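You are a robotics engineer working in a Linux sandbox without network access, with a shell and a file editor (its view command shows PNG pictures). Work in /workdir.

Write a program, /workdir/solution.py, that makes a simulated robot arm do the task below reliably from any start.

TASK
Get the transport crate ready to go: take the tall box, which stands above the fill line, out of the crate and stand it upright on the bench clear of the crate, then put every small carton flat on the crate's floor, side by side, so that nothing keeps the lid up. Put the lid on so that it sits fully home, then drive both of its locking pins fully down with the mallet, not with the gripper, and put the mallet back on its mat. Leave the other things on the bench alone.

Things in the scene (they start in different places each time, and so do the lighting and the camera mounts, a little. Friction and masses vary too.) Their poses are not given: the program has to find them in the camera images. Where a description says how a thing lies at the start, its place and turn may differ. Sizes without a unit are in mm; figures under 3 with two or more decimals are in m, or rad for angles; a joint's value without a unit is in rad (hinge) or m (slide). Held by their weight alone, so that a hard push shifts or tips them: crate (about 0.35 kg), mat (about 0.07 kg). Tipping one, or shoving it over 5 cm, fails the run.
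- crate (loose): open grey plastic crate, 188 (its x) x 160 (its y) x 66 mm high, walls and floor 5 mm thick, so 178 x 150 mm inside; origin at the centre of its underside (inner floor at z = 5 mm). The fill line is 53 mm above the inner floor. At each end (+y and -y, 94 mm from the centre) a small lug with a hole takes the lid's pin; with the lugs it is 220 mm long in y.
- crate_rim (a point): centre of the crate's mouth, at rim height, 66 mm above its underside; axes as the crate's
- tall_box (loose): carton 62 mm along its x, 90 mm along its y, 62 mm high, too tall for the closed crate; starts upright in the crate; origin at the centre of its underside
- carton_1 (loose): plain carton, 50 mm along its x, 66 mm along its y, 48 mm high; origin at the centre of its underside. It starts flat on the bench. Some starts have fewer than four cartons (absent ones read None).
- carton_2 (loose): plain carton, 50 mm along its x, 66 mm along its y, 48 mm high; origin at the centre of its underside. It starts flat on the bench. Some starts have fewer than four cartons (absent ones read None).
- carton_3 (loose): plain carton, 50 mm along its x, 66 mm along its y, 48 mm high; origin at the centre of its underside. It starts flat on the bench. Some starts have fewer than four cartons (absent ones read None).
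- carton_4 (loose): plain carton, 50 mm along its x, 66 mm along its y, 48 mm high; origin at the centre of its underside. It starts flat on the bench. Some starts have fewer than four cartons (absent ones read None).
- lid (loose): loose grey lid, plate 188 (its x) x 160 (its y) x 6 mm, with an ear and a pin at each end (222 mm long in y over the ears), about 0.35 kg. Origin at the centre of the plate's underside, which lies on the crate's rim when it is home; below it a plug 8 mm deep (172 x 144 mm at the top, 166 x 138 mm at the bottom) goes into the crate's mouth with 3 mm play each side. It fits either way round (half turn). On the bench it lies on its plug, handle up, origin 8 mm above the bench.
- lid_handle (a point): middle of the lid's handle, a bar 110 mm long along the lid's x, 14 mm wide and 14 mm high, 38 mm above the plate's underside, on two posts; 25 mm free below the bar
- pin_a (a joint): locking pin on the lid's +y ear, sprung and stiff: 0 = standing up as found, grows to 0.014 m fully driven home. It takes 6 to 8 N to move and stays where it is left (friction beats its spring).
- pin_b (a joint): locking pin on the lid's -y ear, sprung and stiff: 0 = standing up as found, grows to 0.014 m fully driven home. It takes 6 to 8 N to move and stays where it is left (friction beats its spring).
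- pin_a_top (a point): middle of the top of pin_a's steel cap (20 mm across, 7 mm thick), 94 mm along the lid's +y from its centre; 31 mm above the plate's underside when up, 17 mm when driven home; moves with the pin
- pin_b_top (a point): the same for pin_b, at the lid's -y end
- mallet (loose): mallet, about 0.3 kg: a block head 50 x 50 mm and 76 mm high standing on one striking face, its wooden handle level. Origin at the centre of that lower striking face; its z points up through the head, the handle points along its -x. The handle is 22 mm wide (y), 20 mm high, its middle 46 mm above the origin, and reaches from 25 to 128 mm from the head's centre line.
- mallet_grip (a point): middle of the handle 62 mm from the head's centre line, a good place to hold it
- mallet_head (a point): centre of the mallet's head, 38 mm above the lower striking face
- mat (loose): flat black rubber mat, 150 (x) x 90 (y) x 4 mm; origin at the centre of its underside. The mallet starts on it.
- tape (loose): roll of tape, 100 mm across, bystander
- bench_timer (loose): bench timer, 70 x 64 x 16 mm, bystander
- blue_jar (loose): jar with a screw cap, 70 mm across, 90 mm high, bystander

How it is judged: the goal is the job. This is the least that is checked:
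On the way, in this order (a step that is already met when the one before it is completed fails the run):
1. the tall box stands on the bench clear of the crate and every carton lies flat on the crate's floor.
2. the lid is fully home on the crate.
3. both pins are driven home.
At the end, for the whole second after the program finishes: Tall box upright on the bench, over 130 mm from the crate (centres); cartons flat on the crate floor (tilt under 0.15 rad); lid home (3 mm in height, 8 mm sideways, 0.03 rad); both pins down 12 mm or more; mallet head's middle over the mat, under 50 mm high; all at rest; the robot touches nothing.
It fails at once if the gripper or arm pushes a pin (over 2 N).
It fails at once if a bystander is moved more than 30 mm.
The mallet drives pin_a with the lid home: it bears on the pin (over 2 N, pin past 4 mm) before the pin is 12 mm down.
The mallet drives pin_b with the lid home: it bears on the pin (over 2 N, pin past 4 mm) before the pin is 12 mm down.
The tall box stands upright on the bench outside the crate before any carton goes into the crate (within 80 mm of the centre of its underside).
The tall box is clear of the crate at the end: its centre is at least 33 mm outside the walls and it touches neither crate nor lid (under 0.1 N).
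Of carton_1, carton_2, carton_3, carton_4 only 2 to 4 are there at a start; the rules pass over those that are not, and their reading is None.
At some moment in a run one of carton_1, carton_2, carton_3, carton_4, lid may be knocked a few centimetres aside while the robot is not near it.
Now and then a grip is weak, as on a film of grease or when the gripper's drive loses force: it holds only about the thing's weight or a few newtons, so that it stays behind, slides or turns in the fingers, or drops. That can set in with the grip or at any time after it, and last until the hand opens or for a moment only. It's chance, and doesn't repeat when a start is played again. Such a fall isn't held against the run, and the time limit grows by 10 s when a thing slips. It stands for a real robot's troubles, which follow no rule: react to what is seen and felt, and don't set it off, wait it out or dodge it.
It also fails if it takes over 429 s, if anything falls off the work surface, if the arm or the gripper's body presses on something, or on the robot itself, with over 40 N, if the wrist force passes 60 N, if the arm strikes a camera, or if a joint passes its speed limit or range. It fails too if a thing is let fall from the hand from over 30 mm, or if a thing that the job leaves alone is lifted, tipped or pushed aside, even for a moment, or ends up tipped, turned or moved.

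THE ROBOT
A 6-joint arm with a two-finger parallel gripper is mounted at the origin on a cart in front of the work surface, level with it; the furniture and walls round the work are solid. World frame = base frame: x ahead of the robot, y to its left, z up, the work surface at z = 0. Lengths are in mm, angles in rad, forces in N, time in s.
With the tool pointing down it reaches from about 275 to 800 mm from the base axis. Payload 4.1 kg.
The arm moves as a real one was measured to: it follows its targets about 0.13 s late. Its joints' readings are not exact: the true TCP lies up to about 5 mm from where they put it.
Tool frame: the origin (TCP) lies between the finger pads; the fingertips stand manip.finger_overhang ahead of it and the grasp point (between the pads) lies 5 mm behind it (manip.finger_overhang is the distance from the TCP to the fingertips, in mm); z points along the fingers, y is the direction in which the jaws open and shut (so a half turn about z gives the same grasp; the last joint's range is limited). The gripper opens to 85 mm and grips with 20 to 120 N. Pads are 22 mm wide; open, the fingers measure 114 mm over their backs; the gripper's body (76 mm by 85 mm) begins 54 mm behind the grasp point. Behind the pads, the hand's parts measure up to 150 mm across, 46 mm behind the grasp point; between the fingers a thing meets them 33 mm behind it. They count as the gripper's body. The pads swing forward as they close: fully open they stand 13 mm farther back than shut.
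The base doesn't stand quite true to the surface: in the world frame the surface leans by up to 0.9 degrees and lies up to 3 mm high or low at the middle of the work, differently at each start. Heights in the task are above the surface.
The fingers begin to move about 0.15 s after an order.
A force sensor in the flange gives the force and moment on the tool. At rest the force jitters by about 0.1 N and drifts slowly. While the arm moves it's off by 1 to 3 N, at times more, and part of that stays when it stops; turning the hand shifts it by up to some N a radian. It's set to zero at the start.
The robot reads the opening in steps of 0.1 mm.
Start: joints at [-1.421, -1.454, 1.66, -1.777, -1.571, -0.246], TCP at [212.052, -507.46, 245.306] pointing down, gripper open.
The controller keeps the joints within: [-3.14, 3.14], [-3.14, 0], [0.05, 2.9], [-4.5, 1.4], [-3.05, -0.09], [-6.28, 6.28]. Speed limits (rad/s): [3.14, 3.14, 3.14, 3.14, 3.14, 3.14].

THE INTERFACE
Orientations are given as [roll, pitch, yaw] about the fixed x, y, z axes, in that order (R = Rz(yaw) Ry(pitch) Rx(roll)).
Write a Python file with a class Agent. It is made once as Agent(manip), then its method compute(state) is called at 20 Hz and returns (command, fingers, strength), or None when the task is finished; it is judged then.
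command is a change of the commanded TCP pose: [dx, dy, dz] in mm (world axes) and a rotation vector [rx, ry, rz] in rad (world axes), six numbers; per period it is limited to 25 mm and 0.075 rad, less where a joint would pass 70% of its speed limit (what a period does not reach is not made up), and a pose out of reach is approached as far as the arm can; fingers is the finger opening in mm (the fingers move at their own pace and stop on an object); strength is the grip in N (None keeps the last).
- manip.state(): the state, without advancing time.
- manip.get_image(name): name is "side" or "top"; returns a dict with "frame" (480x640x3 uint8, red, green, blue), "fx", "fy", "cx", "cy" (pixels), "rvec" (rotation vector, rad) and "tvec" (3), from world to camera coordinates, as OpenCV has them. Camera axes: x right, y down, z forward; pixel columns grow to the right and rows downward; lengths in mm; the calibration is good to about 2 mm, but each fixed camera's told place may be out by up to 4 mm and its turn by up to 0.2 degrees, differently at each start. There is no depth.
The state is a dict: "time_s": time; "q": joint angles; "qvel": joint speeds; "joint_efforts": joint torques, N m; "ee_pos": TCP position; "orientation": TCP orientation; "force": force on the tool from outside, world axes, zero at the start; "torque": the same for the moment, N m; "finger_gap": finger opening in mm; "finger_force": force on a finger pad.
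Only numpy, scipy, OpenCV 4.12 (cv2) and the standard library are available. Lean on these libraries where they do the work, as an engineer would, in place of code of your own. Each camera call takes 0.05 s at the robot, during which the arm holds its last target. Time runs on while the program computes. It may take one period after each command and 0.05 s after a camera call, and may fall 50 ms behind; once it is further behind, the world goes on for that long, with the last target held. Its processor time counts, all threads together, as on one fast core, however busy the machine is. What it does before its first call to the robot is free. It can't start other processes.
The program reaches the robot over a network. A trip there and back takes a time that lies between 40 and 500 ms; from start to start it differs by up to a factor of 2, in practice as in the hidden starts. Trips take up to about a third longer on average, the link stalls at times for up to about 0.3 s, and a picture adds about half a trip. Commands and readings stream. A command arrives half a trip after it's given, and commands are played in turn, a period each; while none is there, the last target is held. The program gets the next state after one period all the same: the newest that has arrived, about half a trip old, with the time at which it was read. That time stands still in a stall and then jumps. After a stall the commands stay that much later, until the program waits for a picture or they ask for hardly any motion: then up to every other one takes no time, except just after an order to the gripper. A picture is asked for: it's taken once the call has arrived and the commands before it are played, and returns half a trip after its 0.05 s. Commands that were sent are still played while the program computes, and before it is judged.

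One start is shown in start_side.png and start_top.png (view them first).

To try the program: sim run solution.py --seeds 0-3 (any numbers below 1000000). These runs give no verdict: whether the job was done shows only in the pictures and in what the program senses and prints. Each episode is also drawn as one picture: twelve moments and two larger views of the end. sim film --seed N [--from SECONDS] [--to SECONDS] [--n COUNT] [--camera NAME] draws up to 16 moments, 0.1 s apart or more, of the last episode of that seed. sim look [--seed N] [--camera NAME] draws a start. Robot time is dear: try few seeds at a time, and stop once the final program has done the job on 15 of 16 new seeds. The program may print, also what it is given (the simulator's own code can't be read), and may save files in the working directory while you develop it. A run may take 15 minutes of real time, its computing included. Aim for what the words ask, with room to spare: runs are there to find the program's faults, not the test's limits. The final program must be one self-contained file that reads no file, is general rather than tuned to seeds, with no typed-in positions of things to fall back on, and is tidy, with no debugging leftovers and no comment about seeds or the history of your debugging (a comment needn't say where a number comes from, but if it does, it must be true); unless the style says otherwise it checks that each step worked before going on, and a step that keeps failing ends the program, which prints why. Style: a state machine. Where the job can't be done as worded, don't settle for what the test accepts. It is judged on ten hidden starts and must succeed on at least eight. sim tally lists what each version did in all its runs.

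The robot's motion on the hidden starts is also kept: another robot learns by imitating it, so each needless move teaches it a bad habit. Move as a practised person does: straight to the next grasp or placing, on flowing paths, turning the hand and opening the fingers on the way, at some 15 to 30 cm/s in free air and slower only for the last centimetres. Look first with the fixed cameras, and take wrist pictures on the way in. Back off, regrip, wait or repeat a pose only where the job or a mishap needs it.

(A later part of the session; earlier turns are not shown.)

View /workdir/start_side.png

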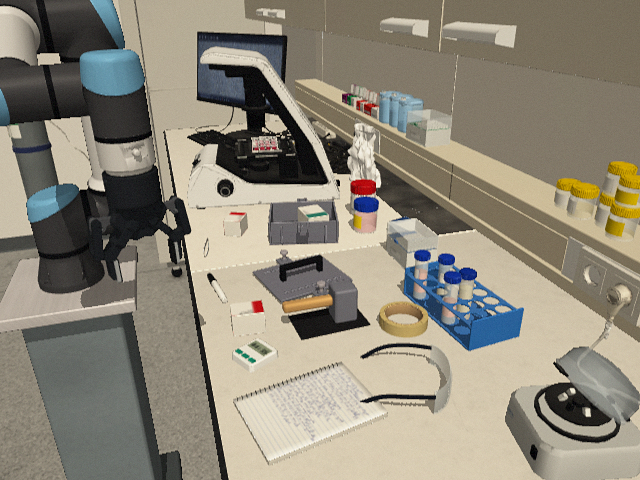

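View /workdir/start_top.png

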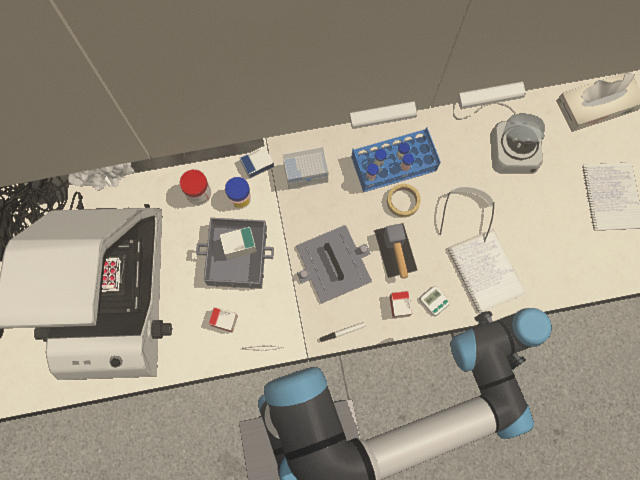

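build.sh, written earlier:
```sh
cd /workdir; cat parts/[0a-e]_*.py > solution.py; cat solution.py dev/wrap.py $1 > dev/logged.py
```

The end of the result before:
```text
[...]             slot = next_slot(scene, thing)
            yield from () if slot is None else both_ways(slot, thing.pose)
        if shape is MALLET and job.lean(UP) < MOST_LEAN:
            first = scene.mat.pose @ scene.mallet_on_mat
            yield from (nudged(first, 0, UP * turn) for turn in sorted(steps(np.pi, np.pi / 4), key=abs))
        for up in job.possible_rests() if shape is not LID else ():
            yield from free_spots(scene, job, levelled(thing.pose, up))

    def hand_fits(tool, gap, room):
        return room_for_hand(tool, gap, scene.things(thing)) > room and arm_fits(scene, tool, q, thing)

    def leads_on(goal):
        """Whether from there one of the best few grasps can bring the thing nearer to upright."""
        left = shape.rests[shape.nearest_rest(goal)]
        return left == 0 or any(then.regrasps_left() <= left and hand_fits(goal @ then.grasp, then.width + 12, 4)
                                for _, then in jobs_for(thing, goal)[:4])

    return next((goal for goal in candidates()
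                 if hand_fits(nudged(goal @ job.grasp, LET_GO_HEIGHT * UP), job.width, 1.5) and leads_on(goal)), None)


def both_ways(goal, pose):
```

```bash
cd /workdir && cat build.sh /tmp/ed1.py; wc -l parts/*.py; cat parts/0_head.py parts/a_geometry.py
```

```bash
cd /workdir && cat -n parts/c_scene.py
```

```bash
cd /workdir && cat -n parts/d_plan.py
```

```bash
cd /workdir && cat -n parts/e_agent.py
```

```bash
cd /workdir && cat -n parts/b_vision.py
```

```text
cd /workdir; cat parts/[0a-e]_*.py > solution.py; cat solution.py dev/wrap.py $1 > dev/logged.py
import re
def sub(f,a,b):
    s=open(f).read(); assert s.count(a)==1,(f,s.count(a),a); open(f,'w').write(s.replace(a,b))
def between(f,a,b,new):
    s=open(f).read(); i=s.index(a); j=s.index(b,i) if b else len(s); open(f,'w').write(s[:i]+new+s[j:])
A,B,C,D,E=('/workdir/parts/'+n for n in 'a_geometry.py b_vision.py c_scene.py d_plan.py e_agent.py'.split())
    9 parts/0_head.py
  343 parts/a_geometry.py
  373 parts/b_vision.py
  364 parts/c_scene.py
  361 parts/d_plan.py
  407 parts/e_agent.py
 1857 total
"""Pack a transport crate: tall box out, cartons in, lid on, both pins driven with the mallet.

The arm is stiff and its readings come late, so it cannot feel its way: the job rests on
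measuring. Box models of the things are fitted to the edges in both fixed cameras, and the
blue caps on the arm's wrist, which show in every picture, tie the cameras to the arm. A state
machine (class Agent) picks the next job from what the scene looks like, so that a knocked,
slipped or fallen thing is found again and dealt with like any other.
"""

from collections import Counter, namedtuple
from dataclasses import dataclass
from enum import Enum, auto
from itertools import product

import cv2
import numpy as np
from scipy.spatial.transform import Rotation

cv2.setNumThreads(1)

# ---------------------------------------------------------------------------
# Poses and solids. Lengths in mm, poses as 4 x 4 matrices. Unless a name says
# otherwise they are in the bench frame, whose z = 0 is the true work surface.
# ---------------------------------------------------------------------------

UP = np.array([0.0, 0.0, 1.0])


def pose_of(position=(0, 0, 0), rotvec=(0, 0, 0)):
    pose = np.eye(4)
    pose[:3, :3] = cv2.Rodrigues(np.array(rotvec, float))[0]
    pose[:3, 3] = position
    return pose


def flat_pose(x, y, z, yaw):
    return pose_of((x, y, z), (0, 0, yaw))


HALF_TURN = flat_pose(0, 0, 0, np.pi)


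def nudged(pose, shift, rotvec=(0, 0, 0)):
    """The pose shifted, and turned about its own origin, along the outer axes."""
    result = pose_of(pose[:3, 3] + shift, rotvec)
    result[:3, :3] = result[:3, :3] @ pose[:3, :3]
    return result


def apply(pose, points):
    return np.asarray(points, float) @ pose[:3, :3].T + pose[:3, 3]


def turn_between(a, b):
    return Rotation.from_matrix(b[:3, :3] @ a[:3, :3].T).as_rotvec()


def angle_between(a, b):
    return np.arccos(np.clip((np.trace(a[:3, :3].T @ b[:3, :3]) - 1) / 2, -1, 1))


def turns_of(pose, count, span=2 * np.pi):
    return [nudged(pose, 0, UP * span * k / count) for k in range(count)]


def swung(pose, point, rotvec):
    """The pose turned about a point."""
    return pose_of(point, rotvec) @ pose_of(-point) @ pose


def levelled(pose, up):
    """The pose turned the least way that makes one of its own directions point up."""
    direction = pose[:3, :3] @ up
    axis = np.cross(direction, UP) + (1e-7, 0, 0)
    return nudged(pose, 0, axis / np.linalg.norm(axis) * np.arctan2(np.linalg.norm(axis), direction[2]))


def unit(vectors):
    return vectors / (np.linalg.norm(vectors, axis=-1, keepdims=True) + 1e-9)


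def steps(reach, step):
    """Evenly spaced values from -reach to reach, zero among them."""
    count = int(round(reach / step))
    return np.arange(-count, count + 1) * step


class Solid(namedtuple("Solid", "centre axes half colour")):
    """A set of boxes. A colour is red, green, blue and the shading of an upright face."""

    @staticmethod
    def of(*boxes):
        """From boxes given as (x range, y range, z range, colour)."""
        spans = np.array([box[:3] for box in boxes], float)
        return Solid(spans.mean(2), np.tile(np.eye(3), (len(boxes), 1, 1)),
                     np.ptp(spans, axis=2) / 2, np.array([box[3] for box in boxes], float))

    @staticmethod
    def union(solids):
        return Solid(*(np.concatenate(field) for field in zip(*solids)))

    def at(self, pose):
        return self._replace(centre=apply(pose, self.centre), axes=pose[:3, :3] @ self.axes)

    def only(self, keep):
        return Solid(*(field[keep] for field in self))

    def corners(self):
        signs = np.array(list(product((-1, 1), repeat=3)))
        return self.centre[:, None] + (signs * self.half[:, None]) @ self.axes.transpose(0, 2, 1)

    def edge_points(self, spacing, inset=0.0):
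        """Points along the boxes' edges, and the edges' directions."""
        points, directions = [], []
        for centre, axes, half, _ in zip(*self):
            for k in range(3):
                if half[k] > inset:
                    reach = half[k] - inset
                    along = np.linspace(-reach, reach, int(2 * reach / spacing) + 2)
                    local = np.roll(list(product(along, (-half[k - 2], half[k - 2]),
                                                 (-half[k - 1], half[k - 1]))), k, axis=1)
                    points.append(centre + local @ axes.T)
                    directions.append(np.tile(axes[:, k], (len(local), 1)))
        return np.concatenate(points), np.concatenate(directions)

    def distance(self, points):
        """Signed distance from each point to the nearest box."""
        local = (points.reshape(-1, 3)[None] - self.centre[:, None]) @ self.axes
        beyond = np.abs(local) - self.half[:, None]
        signed = np.linalg.norm(np.maximum(beyond, 0), axis=2) + np.minimum(beyond.max(2), 0)
        return signed.min(0).reshape(points.shape[:-1])

    def trace(self, eye, rays):
        """Range (infinite for a miss) and shaded colour of the box each unit ray meets first."""
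        middle = unit(rays.mean(0))
        offset = self.centre - eye
        spread = np.linalg.norm(rays - middle, axis=1).max() * np.linalg.norm(offset, axis=1)
        aside = np.linalg.norm(np.cross(offset, middle), axis=1) - spread - np.linalg.norm(self.half, axis=1)
        near = self.only(aside <= max(0, aside.min()))
        inverse = 1 / (near.axes.transpose(2, 0, 1) @ rays.T + 1e-12).astype(np.float32)
        start = np.einsum("mi,mij->jm", eye - near.centre, near.axes)[..., None].astype(np.float32)
        slack = near.half.T[..., None].astype(np.float32) * np.abs(inverse)
        enter, leave = -start * inverse - slack, -start * inverse + slack
        ranges = np.where(enter.max(0) <= leave.min(0), enter.max(0), np.inf)
        box, ray = ranges.argmin(0), np.arange(len(rays))
        level = np.abs(near.axes[box, 2, enter[:, box, ray].argmax(0)])
        colour = near.colour[box, :3] * (level + (1 - level) * near.colour[box, 3])[:, None]
        return ranges[box, ray], colour


# ---------------------------------------------------------------------------
# The things. Colours are those of a level face, relative to the bench's.
# ---------------------------------------------------------------------------

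WHITE, GREY, BLACK = (1, 1, 1, .58), (.52, .52, .52, .5), (.13, .13, .13, .5)
RED, GREEN, STEEL = (.9, .1, .12, .5), (.25, .6, .52, .5), (.72, .72, .72, .5)
WOOD, RUBBER = (.8, .55, .3, .9), (.38, .38, .38, .8)  # the mallet is rounded: no sharp shading
UNKNOWN = (np.nan,) * 4

CRATE_INSIDE = np.array([178, 150])
CRATE_FLOOR, CRATE_RIM = 5, 66
LID_PLUG, LID_BAR = 8, 38
PIN_Y, PIN_TOP, PIN_STROKE = 94, 31, 14
MAT_HEIGHT = 4
MALLET_GRIP = np.array([-62.0, 0.0, 46.0])
FULL_OPENING = 85


class Shape:
    """A thing's solid in its own frame, and the ways it can rest.

    `rests` maps the thing's own direction that points up to the number of regrasps it then
    takes to stand it upright. `cue` is the colour by which it is spotted, unless it is grey;
    `crispness` is the share of its edges that show as sharply as a box's.
    """

    def __init__(self, name, cue, spacing, rests, *boxes, crispness=1.0):
        self.name, self.cue, self.crispness = name, cue, crispness
        self.rests = {(0, 0, 1): 0, **rests}
        self.solid = Solid.of(*boxes)
        self.points, self.directions = self.solid.edge_points(spacing, inset=4)
        self.outline = self.solid.edge_points(10)[0]
        self.size = np.ptp(self.outline, axis=0)
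        self.core = self.solid.centre[0]

    def nearest_rest(self, pose):
        return max(self.rests, key=lambda up: pose[2, :3] @ up)

    def resting(self, pose, place):
        """The pose shifted so that the thing stands on a place, its core right above it."""
        foot = np.r_[apply(pose, self.core)[:2], apply(pose, self.outline)[:, 2].min()]
        return nudged(pose, place - foot)

    def twin(self, pose):
        """The other pose in which a printed box has its band at the same place."""
        return pose @ swung(np.eye(4), self.solid.centre[1], np.pi * UP)

    def look_alikes(self, pose):
        """The poses in which a printed box fills nearly the same space."""
        return [pose @ swung(np.eye(4), self.core, (0, roll, 0)) @ flip
                for roll in np.arange(4) * np.pi / 2 for flip in (np.eye(4), HALF_TURN)]

    def displacement(self, a, b):
        """The furthest that any point moves between two poses."""
        return np.linalg.norm(apply(a, self.outline) - apply(b, self.outline), axis=1).max()


def printed_box(name, width, length, height, ink):
    """A white box with a band of ink across one end of its top, and one inked side."""
    x, y = width / 2, length / 2
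    side = 1 if length < FULL_OPENING else 2
    rests = {(1, 0, 0): side, (-1, 0, 0): side, (0, 1, 0): 1, (0, -1, 0): 1, (0, 0, -1): 2}
    return Shape(name, ink, 6, rests,
                 ((-x, x), (-y, y), (0, height), WHITE),
                 ((.7 - x, x - .7), (y - .3 * length, y - .7), (height - .1, height + .1), ink),
                 ((-x - .1, -x + .1), (.7 - y, y - .7), (.7, height - .7), ink))


def mirrored(x, y, z, colour, axis):
    """A box and its mirror image along x (axis 0) or y (axis 1)."""
    other = [x, y, z, colour]
    other[axis] = (-other[axis][1], -other[axis][0])
    return (x, y, z, colour), tuple(other)


CARTON = printed_box("carton", 50, 66, 48, RED)
TALL_BOX = printed_box("tall box", 62, 90, 62, GREEN)
BOXES = CARTON, TALL_BOX
CRATE = Shape("crate", None, 12, {},
              ((-94, 94), (-80, 80), (0, CRATE_FLOOR), GREY),
              *mirrored((89, 94), (-80, 80), (CRATE_FLOOR, CRATE_RIM), GREY, 0),
              *mirrored((-94, 94), (75, 80), (CRATE_FLOOR, CRATE_RIM), GREY, 1),
              *mirrored((-16, 16), (105, 110), (58, CRATE_RIM), GREY, 1),
              *mirrored((11, 16), (80, 110), (58, CRATE_RIM), GREY, 1),
              *mirrored((-16, -11), (80, 110), (58, CRATE_RIM), GREY, 1))
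LID = Shape("lid", None, 10, {},
            ((-94, 94), (-80, 80), (0, 6), GREY),
            ((-85, 85), (-71, 71), (-LID_PLUG, 0), GREY),
            ((-55, 55), (-7, 7), (LID_BAR - 7, LID_BAR + 7), BLACK),
            *mirrored((41, 55), (-7, 7), (6, LID_BAR - 7), BLACK, 0),
            *mirrored((-17, 17), (80, 111), (0, 6), GREY, 1),
            *mirrored((-9, 9), (PIN_Y - 9, PIN_Y + 9), (PIN_TOP - 7, PIN_TOP), STEEL, 1))
MALLET = Shape("mallet", WOOD, 7, {(-1, 0, 0): 1, (0, 1, 0): 2, (0, -1, 0): 2, (0, 0, -1): 2},
               ((-24, 24), (-24, 24), (0, 75), RUBBER),
               ((-127, -24), (-9.7, 9.7), (38, 54), WOOD), crispness=0.9)
MAT = Shape("mat", None, 12, {}, ((-75, 75), (-45, 45), (0, MAT_HEIGHT), BLACK))


@dataclass(eq=False)
class Thing:
    shape: Shape
    pose: np.ndarray
    evidence: float = 0.0  # how much of it was seen when the pose was measured; 0 if only expected
    lost: bool = False     # it was looked for at this pose and is not there
    doubted: bool = False  # the side camera has already had its say on this resting place

    @property
    def solid(self):
        return self.shape.solid.at(self.pose)

    @property
    def outline(self):
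        return apply(self.pose, self.shape.outline)

    @property
    def middle(self):
        return apply(self.pose, self.shape.core)


# ---------------------------------------------------------------------------
# The robot
# ---------------------------------------------------------------------------

# Denavit-Hartenberg table of the arm: d, a, alpha. The last row ends at the TCP.
LINKS = ((163, 0, np.pi / 2), (0, -425, 0), (0, -392, 0),
         (134, 0, np.pi / 2), (100, 0, -np.pi / 2), (259.4, 0, 0))
JOINT_LIMITS = np.array([[-3.14, 3.14], [-3.14, 0], [.05, 2.9], [-4.5, 1.4], [-3.05, -.09], [-6.28, 6.28]])
FINGER_OVERHANG = 14


def link_frames(q):
    """The frame after each joint, in the base frame; the last is the tool's."""
    frame, frames = np.diag([-1.0, -1.0, 1.0, 1.0]), []
    for angle, (d, a, alpha) in zip(q, LINKS):
        c, s, ca, sa = np.cos(angle), np.sin(angle), np.cos(alpha), np.sin(alpha)
        frame = frame @ [[c, -s * ca, s * sa, a * c], [s, c * ca, -c * sa, a * s],
                         [0, sa, ca, d], [0, 0, 0, 1]]
        frames.append(frame)
    frames[-1] = frame @ flat_pose(0, 0, 0, -np.pi / 2)
    return np.array(frames)


def joints_for(tool, q):
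    """Joint angles for a tool pose in the base frame, by Newton steps from q."""
    for _ in range(8):
        frames = link_frames(q)
        error = np.r_[tool[:3, 3] - frames[-1, :3, 3], turn_between(frames[-1], tool)]
        if np.abs(error[:3]).max() < 1 and np.abs(error[3:]).max() < 0.005:
            break
        joints = np.concatenate([[np.eye(4)], frames[:-1]])
        axes = joints[:, :3, 2]
        jacobian = np.c_[np.cross(axes, frames[-1, :3, 3] - joints[:, :3, 3]), axes].T
        step = np.linalg.solve(jacobian, error)
        q = q + step / max(1, np.abs(step).max() / 0.6)
    return q


def fingertip_reach(gap):
    """How far the fingertips stand ahead of the TCP: they swing back as the hand opens."""
    return FINGER_OVERHANG - 57.2 + np.sqrt(57.5 ** 2 - (gap / 2 - 5.7) ** 2)


def hand_solid(gap):
    """The gripper in the tool frame: fingers, their linkage in two steps, and the body."""
    y, tip = gap / 2, fingertip_reach(gap)
    return Solid.of(*mirrored((-11, 11), (y, y + 14.5), (tip - 34, tip), UNKNOWN, 1),
                    *mirrored((-14, 14), (y, y + 24), (tip - 44, tip - 34), UNKNOWN, 1),
                    *mirrored((-19, 19), (y - 8, max(y + 33, 66)), (-105, tip - 44), UNKNOWN, 1),
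                    ((-38, 38), (-43, 43), (-160, -59), UNKNOWN))


def arm_solid(frames, gap):
    """Generous boxes round the links and the hand."""
    links = (((-65, 490), (-62, 62), (-65, 205)), ((-45, 450), (-52, 52), (-58, 58)),
             ((-43, 43), (-134, 43), (-60, 60)), ((-43, 43), (-43, 100), (-60, 100)))
    return Solid.union([Solid.of((*box, UNKNOWN)).at(frame) for box, frame in zip(links, frames[1:])]
                       + [hand_solid(gap).at(frames[-1])])


def cap_rings():
    """Three rings that outline a blue wrist cap: its top, its shoulder and its slanted base."""
    angle = np.linspace(0, 2 * np.pi, 48, endpoint=False)
    c, s = np.cos(angle), np.sin(angle)
    return np.array([np.c_[30.5 * c - 2.1, 30.5 * s, np.full(48, 55.4)],
                     np.c_[36.1 * c - 2.1, 36.1 * s, np.full(48, 48.3)],
                     np.c_[39.2 * c - 0.5, 39.2 * s, 23.0 - 15.9 * c]])


CAP_RINGS = cap_rings()


def cap_poses(frames):
    """Poses of the three wrist caps: z out through the top, x towards the deep side."""
    origins, axes = frames[:, :3, 3], frames[:, :3, 2]
    poses = np.tile(np.eye(4), (3, 1, 1))
    poses[:, :3, 0] = unit(origins[2] - origins[1]), axes[2], axes[3]
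    poses[:, :3, 2] = -axes[2:5]
    poses[:, :3, 1] = np.cross(poses[:, :3, 2], poses[:, :3, 0])
    poses[:, :3, 3] = origins[2:5] + axes[2:5] * [[7.0], [0.6], [0.0]]
    return poses
```

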